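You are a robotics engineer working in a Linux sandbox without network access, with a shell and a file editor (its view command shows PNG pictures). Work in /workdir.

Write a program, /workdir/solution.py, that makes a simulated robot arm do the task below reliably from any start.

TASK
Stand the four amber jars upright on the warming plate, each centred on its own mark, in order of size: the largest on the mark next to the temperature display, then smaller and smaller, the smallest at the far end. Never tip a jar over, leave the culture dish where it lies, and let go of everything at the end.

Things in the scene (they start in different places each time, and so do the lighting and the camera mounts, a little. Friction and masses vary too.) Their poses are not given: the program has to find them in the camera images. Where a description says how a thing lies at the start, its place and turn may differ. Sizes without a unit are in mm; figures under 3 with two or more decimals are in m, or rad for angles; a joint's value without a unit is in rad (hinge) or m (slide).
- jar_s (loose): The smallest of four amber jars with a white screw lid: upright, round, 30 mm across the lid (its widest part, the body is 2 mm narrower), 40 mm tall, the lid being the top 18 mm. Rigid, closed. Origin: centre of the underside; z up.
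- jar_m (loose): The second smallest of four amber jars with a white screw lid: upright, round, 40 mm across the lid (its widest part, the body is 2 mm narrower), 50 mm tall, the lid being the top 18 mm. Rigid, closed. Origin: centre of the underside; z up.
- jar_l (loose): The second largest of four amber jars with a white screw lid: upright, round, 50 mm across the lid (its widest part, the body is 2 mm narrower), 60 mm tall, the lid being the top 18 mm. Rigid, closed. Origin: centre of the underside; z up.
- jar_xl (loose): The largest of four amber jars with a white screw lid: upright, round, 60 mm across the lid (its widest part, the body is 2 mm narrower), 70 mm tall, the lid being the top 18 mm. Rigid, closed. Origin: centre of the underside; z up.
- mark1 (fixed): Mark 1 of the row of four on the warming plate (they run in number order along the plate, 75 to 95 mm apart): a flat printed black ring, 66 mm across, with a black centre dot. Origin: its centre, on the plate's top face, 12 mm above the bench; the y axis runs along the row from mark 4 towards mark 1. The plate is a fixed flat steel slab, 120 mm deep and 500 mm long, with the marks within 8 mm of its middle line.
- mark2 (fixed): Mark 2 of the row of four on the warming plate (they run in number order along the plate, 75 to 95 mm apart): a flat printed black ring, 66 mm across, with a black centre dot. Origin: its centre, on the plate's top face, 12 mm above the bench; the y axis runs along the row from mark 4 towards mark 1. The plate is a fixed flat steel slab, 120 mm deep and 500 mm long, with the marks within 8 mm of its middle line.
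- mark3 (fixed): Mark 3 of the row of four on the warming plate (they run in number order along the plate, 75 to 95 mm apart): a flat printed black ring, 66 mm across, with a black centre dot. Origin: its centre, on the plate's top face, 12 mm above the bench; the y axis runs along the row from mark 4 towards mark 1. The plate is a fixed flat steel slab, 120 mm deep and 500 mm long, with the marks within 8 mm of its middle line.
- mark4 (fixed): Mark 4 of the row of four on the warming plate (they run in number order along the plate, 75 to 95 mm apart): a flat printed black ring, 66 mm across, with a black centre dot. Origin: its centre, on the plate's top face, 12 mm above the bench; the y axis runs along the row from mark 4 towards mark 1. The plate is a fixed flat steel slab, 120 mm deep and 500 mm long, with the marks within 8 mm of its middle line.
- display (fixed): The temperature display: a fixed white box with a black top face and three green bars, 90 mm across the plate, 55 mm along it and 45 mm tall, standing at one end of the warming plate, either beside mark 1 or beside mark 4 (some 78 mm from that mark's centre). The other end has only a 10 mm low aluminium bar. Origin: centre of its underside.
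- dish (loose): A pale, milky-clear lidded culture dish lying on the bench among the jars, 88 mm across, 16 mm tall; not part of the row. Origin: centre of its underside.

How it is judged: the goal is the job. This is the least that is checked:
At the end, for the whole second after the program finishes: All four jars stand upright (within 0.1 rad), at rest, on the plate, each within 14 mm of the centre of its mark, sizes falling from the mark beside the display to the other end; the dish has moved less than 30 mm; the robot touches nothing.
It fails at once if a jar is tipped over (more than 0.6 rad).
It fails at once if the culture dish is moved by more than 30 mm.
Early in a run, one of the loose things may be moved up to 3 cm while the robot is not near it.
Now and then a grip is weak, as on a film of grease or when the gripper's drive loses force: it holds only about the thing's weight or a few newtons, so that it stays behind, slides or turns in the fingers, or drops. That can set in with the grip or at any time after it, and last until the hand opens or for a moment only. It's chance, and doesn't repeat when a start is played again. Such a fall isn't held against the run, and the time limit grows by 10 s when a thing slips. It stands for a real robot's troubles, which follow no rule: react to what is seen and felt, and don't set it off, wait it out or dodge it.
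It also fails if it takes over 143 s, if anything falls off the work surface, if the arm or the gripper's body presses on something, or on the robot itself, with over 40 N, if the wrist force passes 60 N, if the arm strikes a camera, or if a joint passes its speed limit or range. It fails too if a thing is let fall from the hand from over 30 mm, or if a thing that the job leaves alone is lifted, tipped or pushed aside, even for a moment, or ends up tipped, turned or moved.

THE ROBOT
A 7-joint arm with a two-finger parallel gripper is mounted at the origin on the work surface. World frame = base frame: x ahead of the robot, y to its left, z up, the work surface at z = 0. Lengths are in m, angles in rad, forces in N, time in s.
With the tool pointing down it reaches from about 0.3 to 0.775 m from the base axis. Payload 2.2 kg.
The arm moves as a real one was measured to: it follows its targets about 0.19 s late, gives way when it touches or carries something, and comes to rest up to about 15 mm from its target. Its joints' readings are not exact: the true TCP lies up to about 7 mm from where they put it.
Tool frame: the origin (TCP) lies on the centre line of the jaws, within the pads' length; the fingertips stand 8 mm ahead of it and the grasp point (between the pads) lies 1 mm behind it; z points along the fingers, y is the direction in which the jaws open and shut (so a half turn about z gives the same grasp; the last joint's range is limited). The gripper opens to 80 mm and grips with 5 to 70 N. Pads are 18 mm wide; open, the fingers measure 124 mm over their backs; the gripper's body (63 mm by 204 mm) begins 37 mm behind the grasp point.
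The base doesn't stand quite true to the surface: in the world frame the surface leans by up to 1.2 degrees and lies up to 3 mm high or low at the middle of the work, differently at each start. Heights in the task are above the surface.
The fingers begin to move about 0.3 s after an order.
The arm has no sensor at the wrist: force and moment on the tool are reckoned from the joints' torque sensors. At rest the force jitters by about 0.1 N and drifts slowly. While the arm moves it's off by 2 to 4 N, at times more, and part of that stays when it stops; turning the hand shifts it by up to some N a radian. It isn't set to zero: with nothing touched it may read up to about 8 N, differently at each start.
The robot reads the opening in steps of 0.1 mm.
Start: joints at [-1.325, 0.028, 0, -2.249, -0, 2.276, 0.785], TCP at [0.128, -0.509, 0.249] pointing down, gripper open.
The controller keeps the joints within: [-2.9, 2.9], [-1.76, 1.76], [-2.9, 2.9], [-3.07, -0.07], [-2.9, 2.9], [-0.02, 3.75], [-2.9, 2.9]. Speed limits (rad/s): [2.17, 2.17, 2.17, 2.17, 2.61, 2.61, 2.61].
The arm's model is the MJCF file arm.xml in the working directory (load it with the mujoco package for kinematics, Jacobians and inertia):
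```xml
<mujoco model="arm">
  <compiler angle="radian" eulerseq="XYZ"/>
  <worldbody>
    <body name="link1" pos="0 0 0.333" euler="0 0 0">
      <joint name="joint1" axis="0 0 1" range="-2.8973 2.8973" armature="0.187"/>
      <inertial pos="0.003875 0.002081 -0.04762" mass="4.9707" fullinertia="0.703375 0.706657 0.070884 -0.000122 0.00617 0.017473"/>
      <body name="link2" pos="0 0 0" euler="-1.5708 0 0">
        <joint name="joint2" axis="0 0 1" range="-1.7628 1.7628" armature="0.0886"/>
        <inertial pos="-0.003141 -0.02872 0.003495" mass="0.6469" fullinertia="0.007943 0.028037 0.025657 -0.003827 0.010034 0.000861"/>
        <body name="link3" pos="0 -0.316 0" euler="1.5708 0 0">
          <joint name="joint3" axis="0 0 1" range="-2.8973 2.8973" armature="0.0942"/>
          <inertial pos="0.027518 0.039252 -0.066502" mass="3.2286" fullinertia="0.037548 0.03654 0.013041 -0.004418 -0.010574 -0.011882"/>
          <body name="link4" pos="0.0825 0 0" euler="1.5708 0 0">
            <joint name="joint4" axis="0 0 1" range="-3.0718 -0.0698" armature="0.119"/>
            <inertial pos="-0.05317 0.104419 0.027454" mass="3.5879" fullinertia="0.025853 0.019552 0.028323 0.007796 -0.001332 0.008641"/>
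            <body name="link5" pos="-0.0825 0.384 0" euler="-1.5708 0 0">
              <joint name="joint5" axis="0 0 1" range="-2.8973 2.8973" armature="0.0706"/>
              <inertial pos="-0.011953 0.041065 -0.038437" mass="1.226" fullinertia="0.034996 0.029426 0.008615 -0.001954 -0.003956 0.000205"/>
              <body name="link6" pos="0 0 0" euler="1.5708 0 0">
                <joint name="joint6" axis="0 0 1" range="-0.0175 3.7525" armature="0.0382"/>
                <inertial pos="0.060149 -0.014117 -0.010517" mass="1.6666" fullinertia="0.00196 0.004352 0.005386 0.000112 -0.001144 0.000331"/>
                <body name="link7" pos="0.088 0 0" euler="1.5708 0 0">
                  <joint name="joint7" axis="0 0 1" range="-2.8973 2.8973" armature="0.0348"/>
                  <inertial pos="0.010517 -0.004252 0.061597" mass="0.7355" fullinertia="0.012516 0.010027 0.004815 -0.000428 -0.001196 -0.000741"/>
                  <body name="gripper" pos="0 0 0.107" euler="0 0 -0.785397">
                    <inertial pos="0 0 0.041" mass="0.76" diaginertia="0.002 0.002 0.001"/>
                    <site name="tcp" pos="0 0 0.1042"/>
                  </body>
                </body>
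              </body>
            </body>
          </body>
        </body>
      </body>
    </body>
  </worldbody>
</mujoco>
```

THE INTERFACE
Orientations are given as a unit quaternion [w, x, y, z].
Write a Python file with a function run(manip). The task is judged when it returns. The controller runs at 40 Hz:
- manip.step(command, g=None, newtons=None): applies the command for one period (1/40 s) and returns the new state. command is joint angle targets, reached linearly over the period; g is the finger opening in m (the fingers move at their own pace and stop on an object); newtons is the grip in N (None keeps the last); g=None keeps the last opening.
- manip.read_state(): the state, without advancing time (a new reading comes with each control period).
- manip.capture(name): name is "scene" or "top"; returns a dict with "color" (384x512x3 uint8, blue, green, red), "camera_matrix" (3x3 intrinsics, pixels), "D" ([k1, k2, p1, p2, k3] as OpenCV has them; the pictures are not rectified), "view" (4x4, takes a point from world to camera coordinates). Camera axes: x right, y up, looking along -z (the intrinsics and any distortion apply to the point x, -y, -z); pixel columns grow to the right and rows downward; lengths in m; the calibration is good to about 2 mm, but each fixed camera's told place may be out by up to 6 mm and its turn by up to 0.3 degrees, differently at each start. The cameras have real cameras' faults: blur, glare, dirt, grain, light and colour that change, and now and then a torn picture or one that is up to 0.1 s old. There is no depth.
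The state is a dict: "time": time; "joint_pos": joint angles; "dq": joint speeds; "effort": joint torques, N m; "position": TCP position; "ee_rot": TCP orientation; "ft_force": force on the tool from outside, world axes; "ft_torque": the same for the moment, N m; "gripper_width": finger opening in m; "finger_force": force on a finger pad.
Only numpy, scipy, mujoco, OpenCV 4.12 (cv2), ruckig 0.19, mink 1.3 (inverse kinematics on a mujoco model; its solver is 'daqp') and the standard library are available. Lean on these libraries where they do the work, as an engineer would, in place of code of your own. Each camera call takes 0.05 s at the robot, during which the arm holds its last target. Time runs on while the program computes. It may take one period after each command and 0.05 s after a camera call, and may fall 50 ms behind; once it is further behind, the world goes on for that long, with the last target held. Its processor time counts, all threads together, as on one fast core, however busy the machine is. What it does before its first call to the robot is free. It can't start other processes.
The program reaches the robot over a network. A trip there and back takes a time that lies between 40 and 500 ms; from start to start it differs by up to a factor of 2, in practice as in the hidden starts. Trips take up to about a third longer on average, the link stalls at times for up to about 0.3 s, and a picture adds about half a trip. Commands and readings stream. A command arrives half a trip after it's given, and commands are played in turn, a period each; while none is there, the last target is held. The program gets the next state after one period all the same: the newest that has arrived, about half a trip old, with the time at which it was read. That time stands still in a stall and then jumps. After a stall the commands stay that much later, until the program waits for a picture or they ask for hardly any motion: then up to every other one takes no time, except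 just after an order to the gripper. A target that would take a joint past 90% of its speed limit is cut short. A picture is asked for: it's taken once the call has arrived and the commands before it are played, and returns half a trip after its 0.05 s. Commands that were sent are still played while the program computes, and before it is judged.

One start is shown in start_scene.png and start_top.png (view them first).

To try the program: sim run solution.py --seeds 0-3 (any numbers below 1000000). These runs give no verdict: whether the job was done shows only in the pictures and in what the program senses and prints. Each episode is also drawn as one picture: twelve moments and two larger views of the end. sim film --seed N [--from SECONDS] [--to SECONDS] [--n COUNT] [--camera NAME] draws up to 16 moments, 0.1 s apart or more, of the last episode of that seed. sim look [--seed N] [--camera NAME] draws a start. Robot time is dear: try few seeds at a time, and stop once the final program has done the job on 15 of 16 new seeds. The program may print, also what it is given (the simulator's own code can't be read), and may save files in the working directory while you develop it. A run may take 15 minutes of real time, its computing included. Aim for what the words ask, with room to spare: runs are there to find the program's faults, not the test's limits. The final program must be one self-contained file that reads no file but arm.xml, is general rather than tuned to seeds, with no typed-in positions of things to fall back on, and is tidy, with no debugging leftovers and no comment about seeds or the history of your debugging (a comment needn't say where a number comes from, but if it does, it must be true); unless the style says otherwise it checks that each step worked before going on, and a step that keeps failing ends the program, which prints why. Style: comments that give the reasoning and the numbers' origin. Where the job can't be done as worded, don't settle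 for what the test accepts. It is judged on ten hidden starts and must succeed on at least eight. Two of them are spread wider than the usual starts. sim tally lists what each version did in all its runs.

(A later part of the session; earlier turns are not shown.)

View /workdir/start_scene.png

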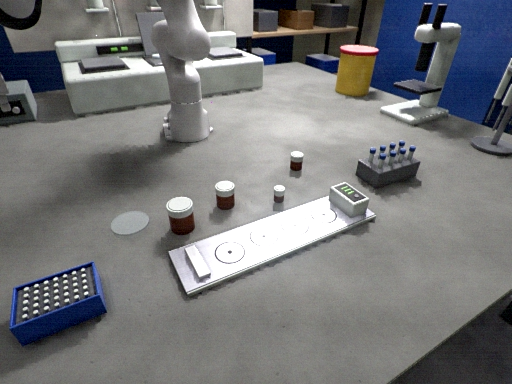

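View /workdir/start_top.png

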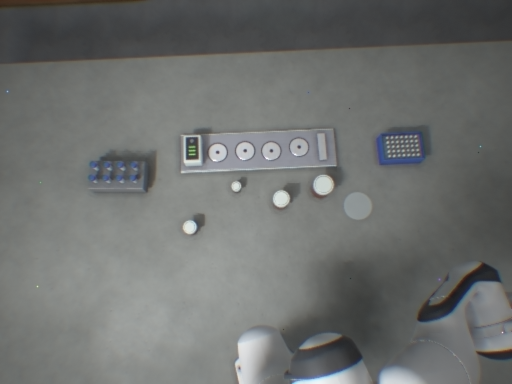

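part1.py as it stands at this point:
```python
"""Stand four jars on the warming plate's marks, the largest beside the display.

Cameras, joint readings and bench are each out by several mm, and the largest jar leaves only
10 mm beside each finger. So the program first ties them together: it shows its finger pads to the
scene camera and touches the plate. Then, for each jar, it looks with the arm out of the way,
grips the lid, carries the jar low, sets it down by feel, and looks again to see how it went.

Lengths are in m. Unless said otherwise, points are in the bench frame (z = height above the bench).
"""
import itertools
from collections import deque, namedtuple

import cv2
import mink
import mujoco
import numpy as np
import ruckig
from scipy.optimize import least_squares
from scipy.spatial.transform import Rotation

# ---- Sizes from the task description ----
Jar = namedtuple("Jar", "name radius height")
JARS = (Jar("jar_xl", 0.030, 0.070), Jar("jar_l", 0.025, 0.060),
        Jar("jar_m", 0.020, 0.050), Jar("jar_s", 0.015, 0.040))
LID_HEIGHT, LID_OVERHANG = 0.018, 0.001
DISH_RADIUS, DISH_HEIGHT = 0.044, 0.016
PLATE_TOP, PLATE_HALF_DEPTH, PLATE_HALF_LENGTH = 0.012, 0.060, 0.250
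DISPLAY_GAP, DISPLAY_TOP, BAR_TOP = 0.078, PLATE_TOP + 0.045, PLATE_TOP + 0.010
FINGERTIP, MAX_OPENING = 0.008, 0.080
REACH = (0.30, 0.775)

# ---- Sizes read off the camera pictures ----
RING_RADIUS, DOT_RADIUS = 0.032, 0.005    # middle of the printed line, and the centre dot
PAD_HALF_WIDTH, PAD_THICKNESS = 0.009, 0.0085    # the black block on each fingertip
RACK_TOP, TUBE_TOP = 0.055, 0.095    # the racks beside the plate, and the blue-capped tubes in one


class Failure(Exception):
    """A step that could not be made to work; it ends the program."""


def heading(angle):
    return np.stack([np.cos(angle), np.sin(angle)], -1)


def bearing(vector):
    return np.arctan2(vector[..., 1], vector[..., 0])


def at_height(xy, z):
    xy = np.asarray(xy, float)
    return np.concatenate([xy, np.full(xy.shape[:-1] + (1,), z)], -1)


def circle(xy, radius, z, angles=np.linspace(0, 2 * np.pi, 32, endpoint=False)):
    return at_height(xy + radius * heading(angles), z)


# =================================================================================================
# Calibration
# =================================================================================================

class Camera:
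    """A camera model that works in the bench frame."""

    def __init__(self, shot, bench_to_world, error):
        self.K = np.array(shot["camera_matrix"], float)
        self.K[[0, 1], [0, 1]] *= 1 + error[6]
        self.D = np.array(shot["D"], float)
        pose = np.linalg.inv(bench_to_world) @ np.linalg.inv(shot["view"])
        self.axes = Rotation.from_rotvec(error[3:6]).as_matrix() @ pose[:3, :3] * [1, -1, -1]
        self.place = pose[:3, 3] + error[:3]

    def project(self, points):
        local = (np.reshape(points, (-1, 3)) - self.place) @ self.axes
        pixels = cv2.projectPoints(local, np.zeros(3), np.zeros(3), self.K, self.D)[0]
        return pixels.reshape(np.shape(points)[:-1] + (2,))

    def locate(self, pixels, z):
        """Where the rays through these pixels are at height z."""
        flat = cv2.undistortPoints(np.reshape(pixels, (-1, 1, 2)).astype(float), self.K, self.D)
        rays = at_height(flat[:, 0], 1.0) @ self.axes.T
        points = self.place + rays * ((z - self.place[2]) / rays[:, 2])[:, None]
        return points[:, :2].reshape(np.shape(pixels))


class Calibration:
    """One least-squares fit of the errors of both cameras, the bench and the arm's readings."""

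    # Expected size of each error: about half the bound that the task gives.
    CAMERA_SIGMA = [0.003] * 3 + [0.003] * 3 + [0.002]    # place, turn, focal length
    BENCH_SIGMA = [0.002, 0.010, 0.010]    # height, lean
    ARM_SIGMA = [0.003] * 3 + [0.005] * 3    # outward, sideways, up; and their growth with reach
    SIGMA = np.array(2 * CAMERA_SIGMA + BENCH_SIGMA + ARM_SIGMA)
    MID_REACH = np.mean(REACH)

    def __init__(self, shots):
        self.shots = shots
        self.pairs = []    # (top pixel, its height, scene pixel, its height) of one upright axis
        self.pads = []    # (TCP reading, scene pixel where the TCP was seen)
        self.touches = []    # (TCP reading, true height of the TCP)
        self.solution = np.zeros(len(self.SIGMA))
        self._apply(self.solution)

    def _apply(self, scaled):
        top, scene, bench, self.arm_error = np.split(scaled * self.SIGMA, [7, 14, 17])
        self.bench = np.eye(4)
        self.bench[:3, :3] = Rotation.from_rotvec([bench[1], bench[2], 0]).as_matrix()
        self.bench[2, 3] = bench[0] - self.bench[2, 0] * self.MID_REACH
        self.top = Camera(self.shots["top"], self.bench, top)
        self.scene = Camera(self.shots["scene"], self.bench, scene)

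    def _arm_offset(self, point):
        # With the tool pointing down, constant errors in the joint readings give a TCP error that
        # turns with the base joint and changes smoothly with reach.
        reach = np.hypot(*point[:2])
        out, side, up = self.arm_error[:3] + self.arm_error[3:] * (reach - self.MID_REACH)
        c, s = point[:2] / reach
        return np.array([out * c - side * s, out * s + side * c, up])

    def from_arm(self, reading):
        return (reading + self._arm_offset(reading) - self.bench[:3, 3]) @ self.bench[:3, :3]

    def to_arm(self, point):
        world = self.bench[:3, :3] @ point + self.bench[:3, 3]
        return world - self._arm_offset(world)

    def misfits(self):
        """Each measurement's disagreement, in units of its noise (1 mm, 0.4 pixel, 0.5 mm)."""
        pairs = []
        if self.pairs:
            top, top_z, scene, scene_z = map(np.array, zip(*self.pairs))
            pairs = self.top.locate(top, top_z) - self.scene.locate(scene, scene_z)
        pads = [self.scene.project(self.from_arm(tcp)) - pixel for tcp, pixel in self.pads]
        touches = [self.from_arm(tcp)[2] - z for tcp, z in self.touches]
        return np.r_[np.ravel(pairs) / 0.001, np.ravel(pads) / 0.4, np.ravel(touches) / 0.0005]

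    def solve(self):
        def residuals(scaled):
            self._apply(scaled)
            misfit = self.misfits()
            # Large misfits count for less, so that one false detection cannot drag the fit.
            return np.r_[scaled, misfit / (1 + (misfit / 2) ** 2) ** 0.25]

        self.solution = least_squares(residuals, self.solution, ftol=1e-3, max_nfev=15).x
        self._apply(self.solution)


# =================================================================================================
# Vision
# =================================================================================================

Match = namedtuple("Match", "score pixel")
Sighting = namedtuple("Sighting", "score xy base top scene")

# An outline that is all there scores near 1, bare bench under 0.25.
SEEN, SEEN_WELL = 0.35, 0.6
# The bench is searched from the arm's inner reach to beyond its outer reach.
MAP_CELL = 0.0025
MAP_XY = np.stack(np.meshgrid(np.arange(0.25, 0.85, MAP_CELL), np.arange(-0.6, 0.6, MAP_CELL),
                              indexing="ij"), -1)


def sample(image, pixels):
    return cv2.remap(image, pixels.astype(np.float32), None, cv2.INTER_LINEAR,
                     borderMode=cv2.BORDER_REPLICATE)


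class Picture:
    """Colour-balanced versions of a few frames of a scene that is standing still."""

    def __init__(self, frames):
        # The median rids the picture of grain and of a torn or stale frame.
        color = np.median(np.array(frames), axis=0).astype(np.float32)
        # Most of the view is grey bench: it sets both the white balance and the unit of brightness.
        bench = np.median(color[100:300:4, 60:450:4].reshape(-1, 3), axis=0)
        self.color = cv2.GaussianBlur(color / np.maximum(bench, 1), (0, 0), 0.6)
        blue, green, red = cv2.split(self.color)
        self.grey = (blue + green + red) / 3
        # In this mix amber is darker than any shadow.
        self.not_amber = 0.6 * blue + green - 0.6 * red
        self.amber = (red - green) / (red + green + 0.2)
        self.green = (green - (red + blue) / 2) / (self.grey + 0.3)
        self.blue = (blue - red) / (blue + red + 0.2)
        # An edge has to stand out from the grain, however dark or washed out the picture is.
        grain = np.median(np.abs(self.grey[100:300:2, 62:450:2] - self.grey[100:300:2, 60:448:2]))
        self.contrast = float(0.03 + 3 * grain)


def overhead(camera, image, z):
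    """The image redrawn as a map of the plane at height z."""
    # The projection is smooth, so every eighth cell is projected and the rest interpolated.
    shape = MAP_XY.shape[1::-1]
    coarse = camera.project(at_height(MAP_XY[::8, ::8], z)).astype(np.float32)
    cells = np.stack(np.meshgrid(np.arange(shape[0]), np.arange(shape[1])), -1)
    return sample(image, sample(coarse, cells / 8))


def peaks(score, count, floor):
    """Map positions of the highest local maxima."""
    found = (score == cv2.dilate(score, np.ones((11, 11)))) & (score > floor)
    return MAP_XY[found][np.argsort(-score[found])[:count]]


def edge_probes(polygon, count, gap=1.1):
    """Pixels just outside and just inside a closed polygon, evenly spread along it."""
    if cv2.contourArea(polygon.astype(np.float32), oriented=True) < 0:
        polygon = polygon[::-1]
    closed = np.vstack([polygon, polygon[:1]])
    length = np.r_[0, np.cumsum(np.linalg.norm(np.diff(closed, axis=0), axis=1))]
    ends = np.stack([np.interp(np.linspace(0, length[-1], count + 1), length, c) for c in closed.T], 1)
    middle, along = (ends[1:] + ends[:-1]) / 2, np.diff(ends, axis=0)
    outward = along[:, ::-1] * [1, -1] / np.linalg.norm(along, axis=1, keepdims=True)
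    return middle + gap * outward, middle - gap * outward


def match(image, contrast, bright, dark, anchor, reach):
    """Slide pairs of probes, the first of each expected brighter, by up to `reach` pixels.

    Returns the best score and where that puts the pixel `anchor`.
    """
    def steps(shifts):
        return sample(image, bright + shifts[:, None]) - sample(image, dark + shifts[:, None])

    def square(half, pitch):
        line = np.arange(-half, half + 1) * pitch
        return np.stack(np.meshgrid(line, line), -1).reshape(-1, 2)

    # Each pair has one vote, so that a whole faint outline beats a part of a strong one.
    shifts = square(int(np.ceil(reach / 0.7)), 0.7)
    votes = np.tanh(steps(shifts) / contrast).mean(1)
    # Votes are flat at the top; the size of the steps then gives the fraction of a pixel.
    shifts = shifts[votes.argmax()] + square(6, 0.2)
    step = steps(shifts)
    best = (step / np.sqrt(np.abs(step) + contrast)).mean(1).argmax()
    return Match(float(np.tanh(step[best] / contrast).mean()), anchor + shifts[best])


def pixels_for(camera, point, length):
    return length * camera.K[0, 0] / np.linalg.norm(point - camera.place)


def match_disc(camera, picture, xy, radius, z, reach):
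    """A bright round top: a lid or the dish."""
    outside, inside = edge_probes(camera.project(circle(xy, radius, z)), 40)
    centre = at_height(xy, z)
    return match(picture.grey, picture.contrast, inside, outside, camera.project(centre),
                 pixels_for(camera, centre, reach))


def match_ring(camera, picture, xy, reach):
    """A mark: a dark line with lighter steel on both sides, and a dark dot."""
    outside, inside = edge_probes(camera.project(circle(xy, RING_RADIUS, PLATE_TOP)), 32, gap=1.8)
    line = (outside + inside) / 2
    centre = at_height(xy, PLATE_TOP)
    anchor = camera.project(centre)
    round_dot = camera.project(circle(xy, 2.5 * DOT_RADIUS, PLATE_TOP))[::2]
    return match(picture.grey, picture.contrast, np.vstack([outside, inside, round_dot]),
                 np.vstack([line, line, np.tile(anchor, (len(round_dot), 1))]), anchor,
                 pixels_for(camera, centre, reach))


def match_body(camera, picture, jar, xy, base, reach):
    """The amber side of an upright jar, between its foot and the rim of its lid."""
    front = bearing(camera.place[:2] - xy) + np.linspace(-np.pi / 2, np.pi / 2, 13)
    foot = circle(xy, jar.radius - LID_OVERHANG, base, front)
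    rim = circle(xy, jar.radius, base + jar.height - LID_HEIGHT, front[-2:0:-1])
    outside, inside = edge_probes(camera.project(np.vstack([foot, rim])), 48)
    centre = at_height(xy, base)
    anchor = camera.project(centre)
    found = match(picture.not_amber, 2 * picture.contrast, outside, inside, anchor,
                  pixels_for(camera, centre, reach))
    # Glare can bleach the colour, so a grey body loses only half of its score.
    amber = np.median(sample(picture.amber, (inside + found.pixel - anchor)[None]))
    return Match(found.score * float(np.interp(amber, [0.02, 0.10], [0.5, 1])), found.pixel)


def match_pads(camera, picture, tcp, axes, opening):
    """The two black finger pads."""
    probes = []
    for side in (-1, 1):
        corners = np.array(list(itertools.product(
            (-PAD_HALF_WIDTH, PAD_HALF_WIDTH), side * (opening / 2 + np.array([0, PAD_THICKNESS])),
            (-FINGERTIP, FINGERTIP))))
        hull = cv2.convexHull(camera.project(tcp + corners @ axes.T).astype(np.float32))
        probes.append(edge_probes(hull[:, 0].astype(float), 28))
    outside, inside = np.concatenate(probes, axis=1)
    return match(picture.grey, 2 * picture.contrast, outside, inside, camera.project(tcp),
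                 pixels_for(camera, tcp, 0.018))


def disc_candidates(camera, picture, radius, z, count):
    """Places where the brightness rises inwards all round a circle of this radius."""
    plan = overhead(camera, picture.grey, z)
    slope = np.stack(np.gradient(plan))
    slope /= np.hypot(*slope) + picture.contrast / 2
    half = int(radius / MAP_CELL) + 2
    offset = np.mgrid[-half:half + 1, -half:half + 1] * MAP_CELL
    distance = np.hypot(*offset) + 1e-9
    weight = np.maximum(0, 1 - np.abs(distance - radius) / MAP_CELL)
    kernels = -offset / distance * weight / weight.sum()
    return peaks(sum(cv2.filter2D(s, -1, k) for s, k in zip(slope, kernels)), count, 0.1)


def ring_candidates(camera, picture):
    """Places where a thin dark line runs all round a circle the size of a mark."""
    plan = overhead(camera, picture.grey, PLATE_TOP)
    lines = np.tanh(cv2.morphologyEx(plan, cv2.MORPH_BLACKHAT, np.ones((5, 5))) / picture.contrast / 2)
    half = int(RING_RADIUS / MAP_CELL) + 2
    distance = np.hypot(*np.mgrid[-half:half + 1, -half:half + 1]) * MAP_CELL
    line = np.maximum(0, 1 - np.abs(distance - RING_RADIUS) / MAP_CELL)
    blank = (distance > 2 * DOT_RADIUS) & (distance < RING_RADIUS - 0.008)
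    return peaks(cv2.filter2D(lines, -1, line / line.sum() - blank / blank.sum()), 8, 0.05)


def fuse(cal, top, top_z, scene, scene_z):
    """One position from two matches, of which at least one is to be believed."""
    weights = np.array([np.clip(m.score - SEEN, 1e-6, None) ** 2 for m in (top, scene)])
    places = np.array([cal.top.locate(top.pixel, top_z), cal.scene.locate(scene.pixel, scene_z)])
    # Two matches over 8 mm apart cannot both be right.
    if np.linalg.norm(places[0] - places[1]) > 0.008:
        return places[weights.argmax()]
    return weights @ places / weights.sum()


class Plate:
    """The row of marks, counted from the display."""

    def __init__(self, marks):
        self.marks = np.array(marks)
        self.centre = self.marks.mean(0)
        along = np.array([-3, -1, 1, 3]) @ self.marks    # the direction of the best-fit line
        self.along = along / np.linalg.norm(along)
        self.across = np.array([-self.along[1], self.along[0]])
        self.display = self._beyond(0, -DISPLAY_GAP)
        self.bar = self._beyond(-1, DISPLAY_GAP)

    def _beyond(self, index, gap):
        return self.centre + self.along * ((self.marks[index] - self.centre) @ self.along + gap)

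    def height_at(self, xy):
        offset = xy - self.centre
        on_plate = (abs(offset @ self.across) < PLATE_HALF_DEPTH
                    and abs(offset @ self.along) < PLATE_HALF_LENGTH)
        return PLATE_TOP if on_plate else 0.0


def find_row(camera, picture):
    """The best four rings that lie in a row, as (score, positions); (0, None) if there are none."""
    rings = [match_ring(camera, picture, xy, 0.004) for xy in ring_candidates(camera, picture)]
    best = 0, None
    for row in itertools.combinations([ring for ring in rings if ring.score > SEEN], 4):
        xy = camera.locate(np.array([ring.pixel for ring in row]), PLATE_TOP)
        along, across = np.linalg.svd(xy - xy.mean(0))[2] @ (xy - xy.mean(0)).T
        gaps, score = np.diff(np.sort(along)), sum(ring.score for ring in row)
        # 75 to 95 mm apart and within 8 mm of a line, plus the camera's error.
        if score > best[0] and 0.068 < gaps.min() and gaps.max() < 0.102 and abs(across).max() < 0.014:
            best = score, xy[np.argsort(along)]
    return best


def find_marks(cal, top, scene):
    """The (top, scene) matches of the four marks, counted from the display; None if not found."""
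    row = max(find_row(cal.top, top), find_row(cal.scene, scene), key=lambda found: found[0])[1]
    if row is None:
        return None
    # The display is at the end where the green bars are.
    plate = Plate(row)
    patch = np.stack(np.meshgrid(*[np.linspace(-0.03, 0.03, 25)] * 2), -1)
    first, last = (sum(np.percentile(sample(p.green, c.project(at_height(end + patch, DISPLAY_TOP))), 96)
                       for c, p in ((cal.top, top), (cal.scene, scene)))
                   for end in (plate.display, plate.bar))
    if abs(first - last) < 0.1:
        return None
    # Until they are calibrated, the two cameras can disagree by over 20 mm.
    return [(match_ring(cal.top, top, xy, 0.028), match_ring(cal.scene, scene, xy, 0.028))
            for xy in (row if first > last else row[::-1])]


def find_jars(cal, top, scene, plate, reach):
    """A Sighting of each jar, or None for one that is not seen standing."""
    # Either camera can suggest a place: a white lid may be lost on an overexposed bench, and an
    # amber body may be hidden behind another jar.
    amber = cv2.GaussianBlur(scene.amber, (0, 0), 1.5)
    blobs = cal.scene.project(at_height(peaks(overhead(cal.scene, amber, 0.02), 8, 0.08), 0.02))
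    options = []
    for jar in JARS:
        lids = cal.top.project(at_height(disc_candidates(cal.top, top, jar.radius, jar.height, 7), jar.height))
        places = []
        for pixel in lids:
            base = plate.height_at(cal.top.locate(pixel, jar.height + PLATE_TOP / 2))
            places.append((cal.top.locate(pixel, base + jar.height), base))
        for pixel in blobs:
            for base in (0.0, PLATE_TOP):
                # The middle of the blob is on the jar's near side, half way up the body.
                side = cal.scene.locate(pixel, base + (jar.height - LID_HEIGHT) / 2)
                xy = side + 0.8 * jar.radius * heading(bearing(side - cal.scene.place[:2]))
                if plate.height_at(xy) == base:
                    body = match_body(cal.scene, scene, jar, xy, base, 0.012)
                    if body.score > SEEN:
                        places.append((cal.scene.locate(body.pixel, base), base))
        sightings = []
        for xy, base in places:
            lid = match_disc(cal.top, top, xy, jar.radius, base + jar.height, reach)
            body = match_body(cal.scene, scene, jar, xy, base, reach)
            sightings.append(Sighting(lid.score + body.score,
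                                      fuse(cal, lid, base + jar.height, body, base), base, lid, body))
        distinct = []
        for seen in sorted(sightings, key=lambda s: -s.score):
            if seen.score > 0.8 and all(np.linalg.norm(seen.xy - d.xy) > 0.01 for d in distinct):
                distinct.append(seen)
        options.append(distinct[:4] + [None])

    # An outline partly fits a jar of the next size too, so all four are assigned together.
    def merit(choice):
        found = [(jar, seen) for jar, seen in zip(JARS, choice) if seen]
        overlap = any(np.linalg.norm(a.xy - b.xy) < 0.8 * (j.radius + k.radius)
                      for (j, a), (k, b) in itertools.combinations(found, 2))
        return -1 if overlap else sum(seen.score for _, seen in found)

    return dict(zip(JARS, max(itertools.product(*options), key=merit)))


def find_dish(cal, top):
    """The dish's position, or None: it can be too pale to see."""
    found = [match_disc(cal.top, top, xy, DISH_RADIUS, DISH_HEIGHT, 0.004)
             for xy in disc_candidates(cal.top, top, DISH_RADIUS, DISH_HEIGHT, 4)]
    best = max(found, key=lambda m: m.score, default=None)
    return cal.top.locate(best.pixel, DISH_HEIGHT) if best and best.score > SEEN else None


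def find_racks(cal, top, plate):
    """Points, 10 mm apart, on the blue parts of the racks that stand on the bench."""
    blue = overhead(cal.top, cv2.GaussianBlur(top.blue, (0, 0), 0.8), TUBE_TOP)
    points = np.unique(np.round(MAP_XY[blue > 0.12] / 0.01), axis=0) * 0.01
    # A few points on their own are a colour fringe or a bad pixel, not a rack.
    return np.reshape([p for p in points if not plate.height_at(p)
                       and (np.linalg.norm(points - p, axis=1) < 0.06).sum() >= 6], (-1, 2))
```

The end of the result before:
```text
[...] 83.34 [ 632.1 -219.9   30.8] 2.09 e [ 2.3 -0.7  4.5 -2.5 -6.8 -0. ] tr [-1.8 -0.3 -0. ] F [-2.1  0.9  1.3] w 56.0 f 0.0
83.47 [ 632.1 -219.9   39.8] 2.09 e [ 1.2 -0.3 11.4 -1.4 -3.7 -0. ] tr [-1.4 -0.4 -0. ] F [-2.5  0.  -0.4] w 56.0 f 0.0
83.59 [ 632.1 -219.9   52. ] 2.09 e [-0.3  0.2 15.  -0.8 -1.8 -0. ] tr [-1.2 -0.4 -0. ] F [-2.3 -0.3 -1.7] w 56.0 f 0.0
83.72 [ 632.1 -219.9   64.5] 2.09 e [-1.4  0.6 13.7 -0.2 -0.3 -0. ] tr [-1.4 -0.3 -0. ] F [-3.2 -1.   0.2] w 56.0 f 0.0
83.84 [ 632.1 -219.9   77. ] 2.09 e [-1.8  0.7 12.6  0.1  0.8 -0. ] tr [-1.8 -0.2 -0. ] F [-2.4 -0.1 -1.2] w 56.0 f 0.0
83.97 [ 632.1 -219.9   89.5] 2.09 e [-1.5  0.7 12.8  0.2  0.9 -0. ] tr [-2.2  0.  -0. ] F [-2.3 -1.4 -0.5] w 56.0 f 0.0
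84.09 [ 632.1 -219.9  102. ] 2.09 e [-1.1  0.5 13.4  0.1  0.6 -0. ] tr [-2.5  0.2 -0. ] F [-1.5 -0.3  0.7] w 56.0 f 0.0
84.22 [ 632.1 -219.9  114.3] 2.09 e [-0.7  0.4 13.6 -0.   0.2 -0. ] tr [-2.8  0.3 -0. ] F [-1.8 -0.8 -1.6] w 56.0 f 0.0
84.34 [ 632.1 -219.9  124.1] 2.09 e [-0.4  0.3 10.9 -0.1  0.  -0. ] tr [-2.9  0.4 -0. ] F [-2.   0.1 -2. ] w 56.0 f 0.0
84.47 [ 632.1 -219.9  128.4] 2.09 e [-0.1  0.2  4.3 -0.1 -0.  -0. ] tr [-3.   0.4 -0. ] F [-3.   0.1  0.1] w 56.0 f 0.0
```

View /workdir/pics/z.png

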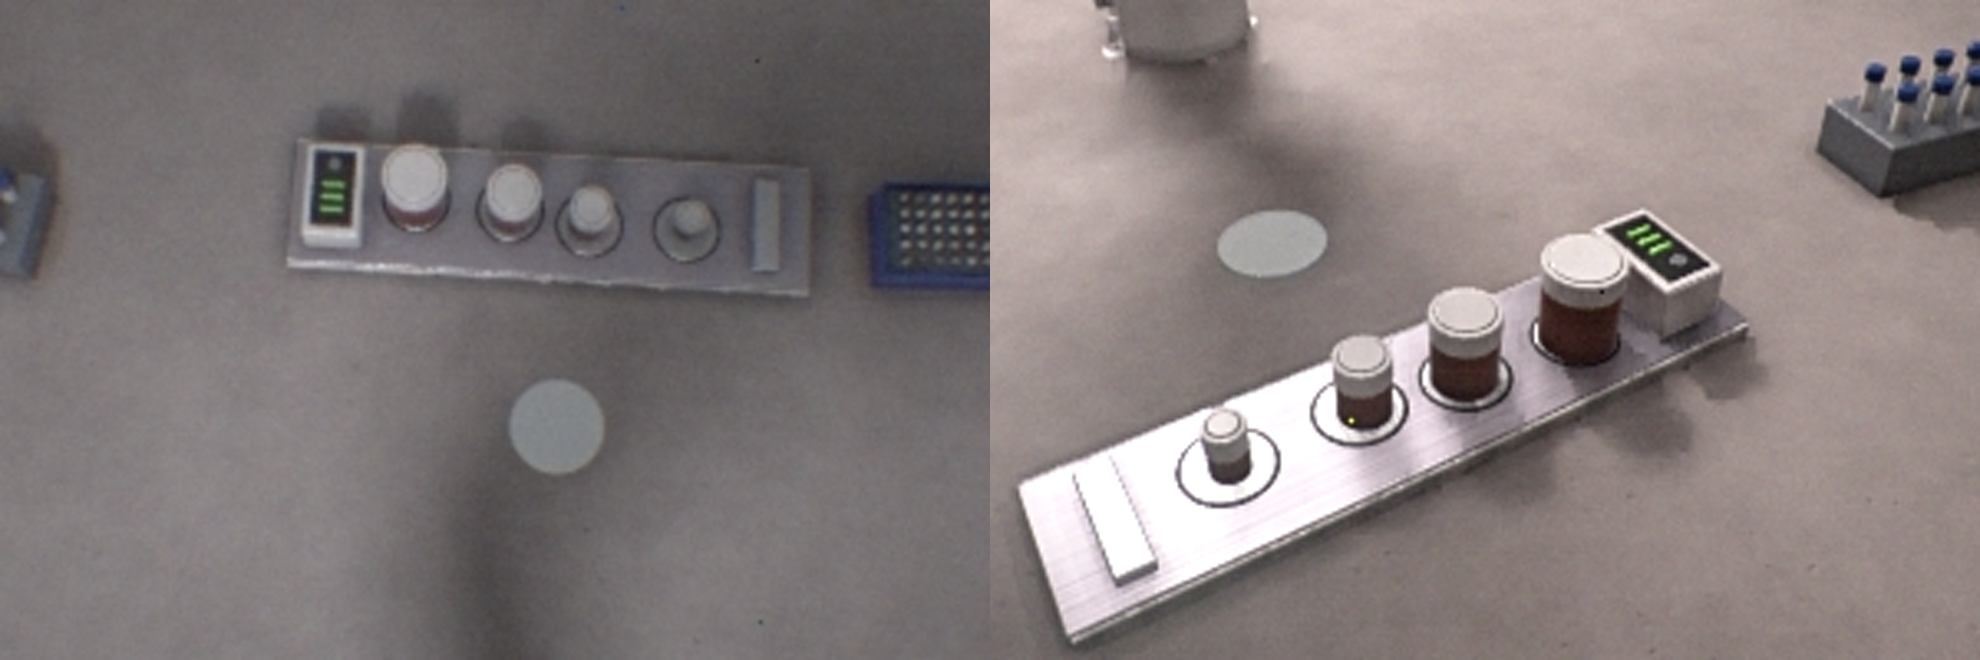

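```bash
cd /workdir; cat > replay.py <<'E'
import pickle,sys,re
src=open('part1.py').read()
if '-v' in sys.argv:
    src=src.replace("        options.append(distinct[:4] + [None])","        options.append(distinct[:4] + [None]);print('     ',jar.name,[(tuple((s.xy*1e3).round().astype(int).tolist()),round(s.top.score,2),round(s.scene.score,2)) for s in distinct[:4]])")
exec(src)
np.set_printoptions(linewidth=220,suppress=True,precision=2)
for sd in [a for a in sys.argv[1:] if a!='-v']:
    _,P=pickle.load(open(f'data/run{sd}.pkl','rb'))
    looks=[(P[i],P[i+1]) for i in range(len(P)-1) if P[i][0]=='top']
    cal=None
    for a,b in looks:
        top,scene=[Picture([x['color'] for x in p[2]]) for p in(a,b)]
        if cal is None:
            cal=Calibration({'top':a[2][0],'scene':b[2][0]})
            marks=find_marks(cal,top,scene)
            cal.pairs=[(a.pixel,PLATE_TOP,b.pixel,PLATE_TOP) for a,b in marks if min(a.score,b.score)>SEEN_WELL]
            cal.solve();plate=Plate([fuse(cal,a,PLATE_TOP,b,PLATE_TOP) for a,b in marks]);print(sd,plate.marks.ravel()*1e3)
        jars=find_jars(cal,top,scene,plate,.008)
        print(sd,'%.0f'%a[1]['time'],[(tuple((s.xy*1e3).round().astype(int).tolist()),round(s.top.score,2),round(s.scene.score,2)) if s else None for s in jars.values()])
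E
python replay.py -v 6 11 | cut -c1-200
```

```text
6 [ 649.68   40.62  641.92  -48.97  628.86 -125.11  626.18 -218.12]
      jar_xl [((577, 329), 1.0, 0.97), ((499, -183), 0.95, 0.29), ((656, 115), 0.69, 0.25), ((615, 115), 0.72, 0.2)]
      jar_l [((575, 329), 0.86, 0.91), ((500, -183), 1.0, 0.44), ((622, -46), 0.99, 0.09), ((608, -207), 0.98, 0.09)]
      jar_m [((416, 55), 1.0, 0.52), ((470, 179), 0.77, 0.4), ((497, -181), 0.83, 0.3), ((597, 332), 0.65, 0.42)]
      jar_s [((471, 178), 1.0, 0.77), ((413, 56), 1.0, 0.63), ((594, 318), 0.65, 0.43), ((602, 128), 0.9, 0.14)]
6 0 [((577, 329), 1.0, 0.97), ((500, -183), 1.0, 0.44), ((416, 55), 1.0, 0.52), ((471, 178), 1.0, 0.77)]
      jar_xl [((576, 328), 1.0, 0.97), ((498, -182), 0.94, 0.28), ((656, 115), 0.68, 0.25), ((615, 115), 0.72, 0.19)]
      jar_l [((574, 330), 0.86, 0.93), ((501, -183), 1.0, 0.44), ((608, -207), 0.99, 0.1), ((623, -46), 0.98, 0.08)]
      jar_m [((416, 55), 1.0, 0.52), ((591, 324), 0.7, 0.47), ((498, -181), 0.83, 0.31), ((569, 335), 0.63, 0.48)]
      jar_s [((453, 169), 1.0, 0.79), ((413, 56), 1.0, 0.65), ((578, 359), 0.62, 0.53), ((592, 318), 0.66, 0.49)]
6 17 [((576, 328), 1.0, 0.97), ((501, -183), 1.0, 0.44), ((416, 55), 1.0, 0.52), ((453, 169), 1.0, 0.79)]
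      jar_xl [((650, 42), 1.0, 0.55), ((499, -182), 0.93, 0.28), ((656, 114), 0.68, 0.3)]
      jar_l [((500, -183), 1.0, 0.44), ((647, 40), 0.87, 0.53), ((623, -46), 0.98, 0.09), ((609, -207), 0.97, 0.1)]
      jar_m [((417, 55), 1.0, 0.53), ((496, -180), 0.82, 0.28), ((452, 169), 0.63, 0.38), ((644, 48), 0.62, 0.37)]
      jar_s [((453, 169), 1.0, 0.8), ((413, 56), 0.99, 0.67), ((602, 125), 0.94, 0.15), ((658, 61), 0.61, 0.45)]
6 36 [((650, 42), 1.0, 0.55), ((500, -183), 1.0, 0.44), ((417, 55), 1.0, 0.53), ((453, 169), 1.0, 0.8)]
      jar_xl [((650, 41), 1.0, 0.63), ((638, -49), 0.92, 0.31), ((656, 115), 0.69, 0.3)]
      jar_l [((647, 41), 0.9, 0.65), ((640, -50), 1.0, 0.44), ((608, -208), 0.98, 0.09), ((610, -119), 0.99, 0.08)]
      jar_m [((416, 55), 1.0, 0.71), ((637, -46), 0.83, 0.49), ((642, 46), 0.65, 0.46), ((670, 51), 0.64, 0.45)]
      jar_s [((412, 57), 0.99, 0.88), ((452, 169), 1.0, 0.85), ((602, 121), 0.92, 0.32), ((655, 60), 0.54, 0.51)]
6 52 [((650, 41), 1.0, 0.63), ((640, -50), 1.0, 0.44), ((416, 55), 1.0, 0.71), ((452, 169), 1.0, 0.85)]
      jar_xl [((651, 41), 1.0, 0.72), ((638, -49), 0.93, 0.3), ((656, 115), 0.69, 0.31)]
      jar_l [((648, 41), 0.9, 0.67), ((640, -50), 1.0, 0.51), ((610, -119), 0.85, 0.26), ((627, -123), 0.84, 0.26)]
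      jar_m [((639, -46), 0.85, 0.63), ((629, -122), 1.0, 0.42), ((672, 40), 0.67, 0.44), ((452, 169), 0.72, 0.38)]
      jar_s [((452, 169), 1.0, 0.85), ((636, -120), 0.93, 0.36), ((602, 128), 0.91, 0.32), ((641, 54), 0.66, 0.54)]
6 69 [((651, 41), 1.0, 0.72), ((640, -50), 1.0, 0.51), ((629, -122), 1.0, 0.42), ((452, 169), 1.0, 0.85)]
      jar_xl [((651, 41), 1.0, 0.85), ((638, -50), 0.91, 0.31), ((656, 115), 0.69, 0.3)]
      jar_l [((640, -49), 1.0, 0.65), ((648, 41), 0.89, 0.64), ((608, -207), 0.96, 0.24), ((610, -119), 0.84, 0.27)]
      jar_m [((641, -49), 0.86, 0.79), ((629, -122), 1.0, 0.45), ((641, 46), 0.64, 0.41), ((634, 405), 0.8, 0.2)]
      jar_s [((627, -123), 0.87, 0.53), ((628, -216), 0.99, 0.37), ((602, 123), 0.95, 0.33), ((642, 52), 0.67, 0.53)]
6 87 [((651, 41), 1.0, 0.85), ((640, -49), 1.0, 0.65), ((629, -122), 1.0, 0.45), ((628, -216), 0.99, 0.37)]
11 [ 653.7  -238.71  665.31 -156.67  682.32  -69.69  681.62   19.3 ]
      jar_xl [((428, -69), 0.62, 0.91), ((523, 139), 0.96, 0.31), ((650, -311), 0.63, 0.28)]
      jar_l [((527, 139), 0.99, 0.96), ((427, -68), 0.44, 0.95), ((659, 19), 0.96, 0.15), ((659, -66), 0.96, 0.14)]
      jar_m [((528, 140), 0.57, 0.96), ((385, -232), 0.55, 0.88), ((355, -365), 0.81, 0.32), ((613, -419), 0.78, 0.11)]
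      jar_s [((359, -367), 0.91, 0.87), ((382, -233), 0.47, 0.9), ((653, 515), 0.88, 0.19), ((542, 133), 0.51, 0.54)]
11 0 [((428, -69), 0.62, 0.91), ((527, 139), 0.99, 0.96), ((385, -232), 0.55, 0.88), ((359, -367), 0.91, 0.87)]
      jar_xl [((427, -68), 0.89, 0.91), ((523, 139), 0.94, 0.31), ((594, 471), 0.61, 0.19)]
      jar_l [((527, 139), 0.96, 0.96), ((427, -68), 0.49, 0.95), ((378, -230), 0.9, 0.38), ((660, 19), 0.75, 0.16)]
      jar_m [((382, -231), 0.94, 0.89), ((528, 139), 0.56, 0.93), ((361, -384), 0.96, 0.33), ((410, -69), 0.45, 0.45)]
      jar_s [((364, -388), 1.0, 0.9), ((383, -233), 0.57, 0.91), ((653, 515), 0.87, 0.19), ((594, -506), 0.82, 0.23)]
11 17 [((427, -68), 0.89, 0.91), ((527, 139), 0.96, 0.96), ((382, -231), 0.94, 0.89), ((364, -388), 1.0, 0.9)]
      jar_xl [((649, -237), 0.88, 0.75), ((523, 139), 0.94, 0.31), ((650, -311), 0.61, 0.29)]
      jar_l [((527, 139), 0.96, 0.96), ((654, -239), 0.57, 0.75), ((379, -230), 0.74, 0.38), ((659, 19), 0.9, 0.16)]
      jar_m [((383, -231), 0.71, 0.88), ((528, 139), 0.55, 0.95), ((360, -384), 0.98, 0.34), ((676, -247), 0.51, 0.62)]
      jar_s [((365, -388), 1.0, 0.94), ((385, -233), 0.5, 0.94), ((673, -248), 0.48, 0.59), ((652, 515), 0.88, 0.18)]
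11 34 [((649, -237), 0.88, 0.75), ((527, 139), 0.96, 0.96), ((383, -231), 0.71, 0.88), ((365, -388), 1.0, 0.94)]
      jar_xl [((649, -237), 0.79, 0.79), ((661, -156), 0.77, 0.32), ((650, -311), 0.6, 0.29)]
      jar_l [((664, -156), 0.64, 0.79), ((655, -239), 0.58, 0.73), ((379, -230), 0.91, 0.37), ((659, 19), 0.83, 0.16)]
      jar_m [((382, -231), 0.96, 0.89), ((361, -384), 0.99, 0.36), ((666, -159), 0.53, 0.74), ((677, -245), 0.49, 0.63)]
      jar_s [((364, -388), 1.0, 0.92), ((384, -233), 0.58, 0.94), ((673, -248), 0.45, 0.59), ((652, 515), 0.84, 0.19)]
11 51 [((649, -237), 0.79, 0.79), ((664, -156), 0.64, 0.79), ((382, -231), 0.96, 0.89), ((364, -388), 1.0, 0.92)]
      jar_xl [((649, -237), 0.74, 0.75), ((660, -156), 0.7, 0.32)]
      jar_l [((666, -157), 0.6, 0.78), ((655, -239), 0.57, 0.73), ((658, -65), 0.72, 0.31), ((659, 19), 0.78, 0.16)]
      jar_m [((682, -69), 0.55, 0.83), ((362, -384), 0.98, 0.34), ((666, -159), 0.51, 0.74), ((677, -245), 0.47, 0.63)]
      jar_s [((364, -388), 1.0, 0.95), ((682, -70), 0.43, 0.82), ((653, 515), 0.84, 0.19), ((673, -248), 0.43, 0.59)]
11 68 [((649, -237), 0.74, 0.75), ((666, -157), 0.6, 0.78), ((682, -69), 0.55, 0.83), ((364, -388), 1.0, 0.95)]
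      jar_xl [((648, -237), 0.84, 0.75), ((660, -156), 0.82, 0.32), ((618, 395), 0.65, 0.27), ((650, -311), 0.62, 0.29)]
      jar_l [((663, -155), 0.7, 0.79), ((655, -239), 0.56, 0.73), ((659, 19), 0.9, 0.25), ((658, -65), 0.75, 0.31)]
      jar_m [((681, -69), 0.75, 0.84), ((666, -159), 0.52, 0.74), ((677, -246), 0.49, 0.63), ((709, -6), 0.62, 0.21)]
      jar_s [((682, 20), 0.69, 0.89), ((682, -70), 0.47, 0.82), ((594, -505), 0.85, 0.24), ((652, 515), 0.89, 0.19)]
11 85 [((648, -237), 0.84, 0.75), ((663, -155), 0.7, 0.79), ((681, -69), 0.75, 0.84), ((682, 20), 0.69, 0.89)]
```

```bash
cd /workdir; python - <<'E'
s=open('part1.py').read()
s=s.replace('''def pixels_for(''','''def match_outline(image, contrast, bright, dark, anchor, reach):
    """Like `match`, but scored by how exactly the edges lie on the outline, which tells sizes apart."""
    pixel = match(image, contrast, bright, dark, anchor, reach).pixel
    shifts = pixel - anchor + np.linspace(-1.5, 1.5, 7)[:, None, None] * (bright - dark)
    steps = sample(image, bright + shifts) - sample(image, dark + shifts)
    share = steps[3] / np.hypot(steps.max(0), contrast)
    return Match(float(np.mean(np.clip(share, 0, 1) ** 2)), pixel)


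def pixels_for(''')
s=s.replace('''    return match(picture.grey, picture.contrast, inside, outside, camera.project(centre),
                 pixels_for(camera, centre, reach))''','''    return match_outline(picture.grey, picture.contrast, inside, outside, camera.project(centre),
                         pixels_for(camera, centre, reach))''')
a=s.index('    found = match(picture.not_amber'); b=s.index('def match_pads')
s=s[:a]+'''    found = match_outline(picture.not_amber, 2 * picture.contrast, outside, inside, anchor,
                          pixels_for(camera, centre, reach))

    def shade(image, z):
        pixels = camera.project(circle(xy, jar.radius, base + z, front[3:-3])) + found.pixel - anchor
        return np.median(sample(image, pixels[None]))

    # The body is much darker than the lid above it. It is amber too, but glare can bleach that.
    middle = (jar.height - LID_HEIGHT) / 2
    darkness = shade(picture.not_amber, middle) / max(shade(picture.not_amber, jar.height - LID_HEIGHT / 2), 0.01)
    return Match(found.score * float(np.interp(darkness, [0.6, 0.9], [1, 0])
                                     * np.interp(shade(picture.amber, middle), [0.01, 0.06], [0.6, 1])), found.pixel)


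'''+s[b:]
s=s.replace("seen.score > 0.8 and","seen.score > 0.4 and")
open('part1.py','w').write(s)
E
cat > margins.py <<'E'
import pickle,sys,glob
src=open('part1.py').read()
src=src.replace("    # An outline partly fits","    global OPT;OPT=options\n    # An outline partly fits")
exec(src)
np.set_printoptions(linewidth=220,suppress=True,precision=2)
def looks(f):
    d=pickle.load(open(f,'rb'))
    if isinstance(d,dict): return [(d['top'][:3],d['scene'][:3])]
    P=d[1];return [(P[i][2],P[i+1][2]) for i in range(len(P)-1) if P[i][0]=='top']
for f in sys.argv[1:]:
    cal=None
    for a,b in looks(f):
        top,scene=[Picture([x['color'] for x in p]) for p in(a,b)]
        if cal is None:
            cal=Calibration({'top':a[0],'scene':b[0]})
            marks=find_marks(cal,top,scene)
            cal.pairs=[(a.pixel,PLATE_TOP,b.pixel,PLATE_TOP) for a,b in marks if min(a.score,b.score)>SEEN_WELL]
            cal.solve();plate=Plate([fuse(cal,a,PLATE_TOP,b,PLATE_TOP) for a,b in marks])
        jars=find_jars(cal,top,scene,plate,.008,*([find_racks(cal,top,plate),{}] if 'racks, expected' in src else []))
        ch=[s for s in jars.values() if s]
        o=lambda s:'%.2f+%.2f'%(s.top.score,s.scene.score) if s else '   ----  '
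        near=lambda s:any(np.linalg.norm(s.xy-c.xy)<.03 for c in ch)
        wrong=[(s.score-min(ch,key=lambda c:np.linalg.norm(s.xy-c.xy)).score,s) for op,c0 in zip(OPT,jars.values()) for s in op if s and s is not c0 and near(s)]
        ph=[s for op in OPT for s in op if s and not near(s)]
        p=max(ph,key=lambda s:s.score,default=None)
        dish=max((match_disc(cal.top, top, xy, DISH_RADIUS, DISH_HEIGHT, 0.004).score for xy in disc_candidates(cal.top, top, DISH_RADIUS, DISH_HEIGHT, 4)))
        print(f[5:-4],' '.join(o(s) for s in jars.values()),'| size margin %.2f'%-max([w[0] for w in wrong]+[-9]),'| phantom',o(p),p and (p.xy*1e3).round(),p and p.base,'dish %.2f'%dish)
E
python margins.py data/g*.pkl data/run*.pkl
```

```text
g00 0.83+0.81 0.97+0.76 0.94+0.67 0.97+0.76 | size margin 0.89 | phantom 0.68+0.14 [ 597. -503.] 0.0 dish 0.68
g01 0.93+0.83 0.96+0.00 0.99+0.88 0.98+0.60 | size margin 0.93 | phantom 0.77+0.00 [ 651. -102.] 0.012 dish 0.89
g02 0.98+0.88 0.99+0.86 0.98+0.88 0.98+0.42 | size margin 1.12 | phantom 0.81+0.04 [578. 403.] 0.0 dish 0.51
g03 0.97+0.79 0.97+0.87 0.97+0.92 0.98+0.85 | size margin 0.91 | phantom 0.74+0.15 [543. 457.] 0.0 dish 0.58
g04 0.93+0.86 0.93+0.88 0.97+0.26 0.98+0.83 | size margin 0.29 | phantom 0.73+0.00 [645. -91.] 0.012 dish 0.88
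g05 0.99+0.89 0.95+0.84 0.99+0.84 0.99+0.81 | size margin 1.03 | phantom 0.88+0.00 [649. -34.] 0.012 dish 0.88
g06 0.86+0.88 0.89+0.57 0.98+0.84 0.98+0.85 | size margin 0.77 | phantom 0.57+0.17 [656. 115.] 0.012 dish 0.95
g07 0.98+0.92 0.99+0.91 0.98+0.89 0.99+0.86 | size margin 1.18 | phantom 0.76+0.15 [655. 419.] 0.0 dish 0.69
g08 0.93+0.89 0.97+0.81 0.99+0.91 0.99+0.86 | size margin 1.02 | phantom 0.83+0.00 [639. -39.] 0.012 dish 0.98
g09 0.71+0.87 0.63+0.91 0.84+0.77 0.82+0.86 | size margin 0.63 | phantom 0.70+0.08 [ 647. -501.] 0.0 dish 0.79
g10 0.81+0.86 0.76+0.87 0.93+0.87 0.98+0.83 | size margin 0.76 | phantom 0.70+0.09 [ 647. -421.] 0.0 dish 0.87
g11 0.43+0.89 0.76+0.87 0.43+0.87 0.74+0.85 | size margin 0.48 | phantom 0.69+0.15 [ 641. -427.] 0.0 dish 0.63
g12 0.94+0.81 0.82+0.89 0.96+0.86 0.97+0.87 | size margin 0.92 | phantom 0.65+0.19 [ 597. -424.] 0.0 dish 0.70
g13 0.97+0.89 0.99+0.93 0.99+0.90 0.99+0.87 | size margin 1.08 | phantom 0.80+0.00 [635. 112.] 0.012 dish 0.79
g14 0.99+0.90 0.99+0.87 0.98+0.88 0.99+0.84 | size margin 1.14 | phantom 0.95+0.00 [672. -31.] 0.012 dish 0.48
g15 0.99+0.83 0.97+0.91 0.99+0.91 0.99+0.87 | size margin 1.08 | phantom 0.94+0.03 [616.  98.] 0.012 dish 0.78
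run0 0.83+0.81 0.97+0.76 0.95+0.67 0.97+0.72 | size margin 0.90 | phantom 0.68+0.13 [ 597. -503.] 0.0 dish 0.67
run0 0.83+0.84 0.97+0.64 0.96+0.74 0.97+0.77 | size margin 0.75 | phantom 0.68+0.17 [ 597. -503.] 0.0 dish 0.67
run0 0.81+0.64 0.97+0.60 0.96+0.71 0.98+0.78 | size margin 0.79 | phantom 0.68+0.14 [ 597. -503.] 0.0 dish 0.68
run0 0.80+0.60 0.82+0.80 0.93+0.78 0.98+0.75 | size margin 0.70 | phantom 0.68+0.07 [ 597. -503.] 0.0 dish 0.68
run0 0.80+0.57 0.82+0.78 0.80+0.81 0.98+0.68 | size margin 0.53 | phantom 0.68+0.14 [ 597. -503.] 0.0 dish 0.68
run0 0.80+0.58 0.82+0.81 0.80+0.80 0.82+0.79 | size margin 0.62 | phantom 0.68+0.11 [ 597. -503.] 0.0 dish 0.68
run11 0.39+0.88 0.67+0.87 0.37+0.87 0.66+0.86 | size margin 0.47 | phantom 0.83+0.00 [659. -66.] 0.012 dish 0.54
run11 0.55+0.88 0.61+0.87 0.60+0.87 0.92+0.86 | size margin 0.59 | phantom 0.61+0.11 [ 641. -426.] 0.0 dish 0.83
run11 0.47+0.56 0.60+0.87 0.45+0.87 0.87+0.84 | size margin 0.26 | phantom 0.72+0.00 [659.  19.] 0.012 dish 0.61
run11 0.54+0.57 0.45+0.81 0.61+0.88 0.93+0.82 | size margin 0.33 | phantom 0.68+0.05 [ 641. -505.] 0.0 dish 0.94
run11 0.51+0.57 0.45+0.81 0.37+0.78 0.91+0.84 | size margin 0.24 | phantom 0.59+0.13 [ 626. -505.] 0.0 dish 0.94
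run11 0.48+0.56 0.48+0.81 0.45+0.78 0.49+0.77 | size margin 0.28 | phantom 0.68+0.05 [ 641. -505.] 0.0 dish 0.67
run12 0.94+0.82 0.82+0.89 0.96+0.86 0.97+0.87 | size margin 0.93 | phantom 0.63+0.19 [ 597. -423.] 0.0 dish 0.68
run12 0.94+0.82 0.82+0.89 0.98+0.82 0.97+0.87 | size margin 0.95 | phantom 0.63+0.18 [ 597. -423.] 0.0 dish 0.67
run12 0.88+0.50 0.82+0.89 0.98+0.00 0.97+0.86 | size margin 0.65 | phantom 0.64+0.19 [ 597. -423.] 0.0 dish 0.67
run12 0.86+0.50 0.84+0.58 0.98+0.08 0.97+0.87 | size margin 0.54 | phantom 0.64+0.19 [ 597. -423.] 0.0 dish 0.67
run12 0.86+0.50 0.83+0.58 0.89+0.72 0.97+0.87 | size margin 0.60 | phantom 0.64+0.19 [ 597. -423.] 0.0 dish 0.66
run12 0.86+0.50 0.83+0.57 0.88+0.73 0.85+0.69 | size margin 0.50 | phantom 0.63+0.19 [ 597. -423.] 0.0 dish 0.67
run3 0.98+0.79 0.97+0.86 0.98+0.93 0.98+0.86 | size margin 0.93 | phantom 0.74+0.15 [543. 457.] 0.0 dish 0.57
run3 0.99+0.80 0.96+0.86 0.98+0.92 0.98+0.84 | size margin 0.96 | phantom 0.74+0.15 [543. 457.] 0.0 dish 0.57
run3 0.96+0.69 0.95+0.87 0.98+0.92 0.97+0.85 | size margin 0.86 | phantom 0.73+0.16 [556. 420.] 0.0 dish 0.58
run3 0.96+0.66 0.92+0.79 0.98+0.93 0.98+0.84 | size margin 0.87 | phantom 0.66+0.33 [477. -38.] 0.012 dish 0.58
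run3 0.96+0.66 0.92+0.76 0.78+0.79 0.97+0.85 | size margin 0.60 | phantom 0.67+0.33 [477. -38.] 0.012 dish 0.58
run3 0.96+0.66 0.92+0.76 0.78+0.79 0.46+0.82 | size margin 0.10 | phantom 0.65+0.33 [477. -38.] 0.012 dish 0.58
run6 0.87+0.88 0.92+0.58 0.98+0.84 0.98+0.85 | size margin 0.81 | phantom 0.58+0.19 [656. 115.] 0.012 dish 0.95
run6 0.86+0.88 0.91+0.60 0.98+0.76 0.98+0.82 | size margin 0.81 | phantom 0.58+0.18 [656. 115.] 0.012 dish 0.95
run6 0.86+0.64 0.91+0.57 0.98+0.79 0.98+0.82 | size margin 0.78 | phantom 0.58+0.19 [656. 114.] 0.012 dish 0.95
run6 0.84+0.67 0.86+0.81 0.98+0.86 0.98+0.82 | size margin 0.73 | phantom 0.57+0.19 [656. 115.] 0.012 dish 0.95
run6 0.84+0.68 0.86+0.83 0.93+0.66 0.98+0.83 | size margin 0.74 | phantom 0.58+0.19 [656. 115.] 0.012 dish 0.95
run6 0.84+0.68 0.87+0.83 0.93+0.83 0.83+0.50 | size margin 0.51 | phantom 0.57+0.19 [656. 115.] 0.012 dish 0.95
```

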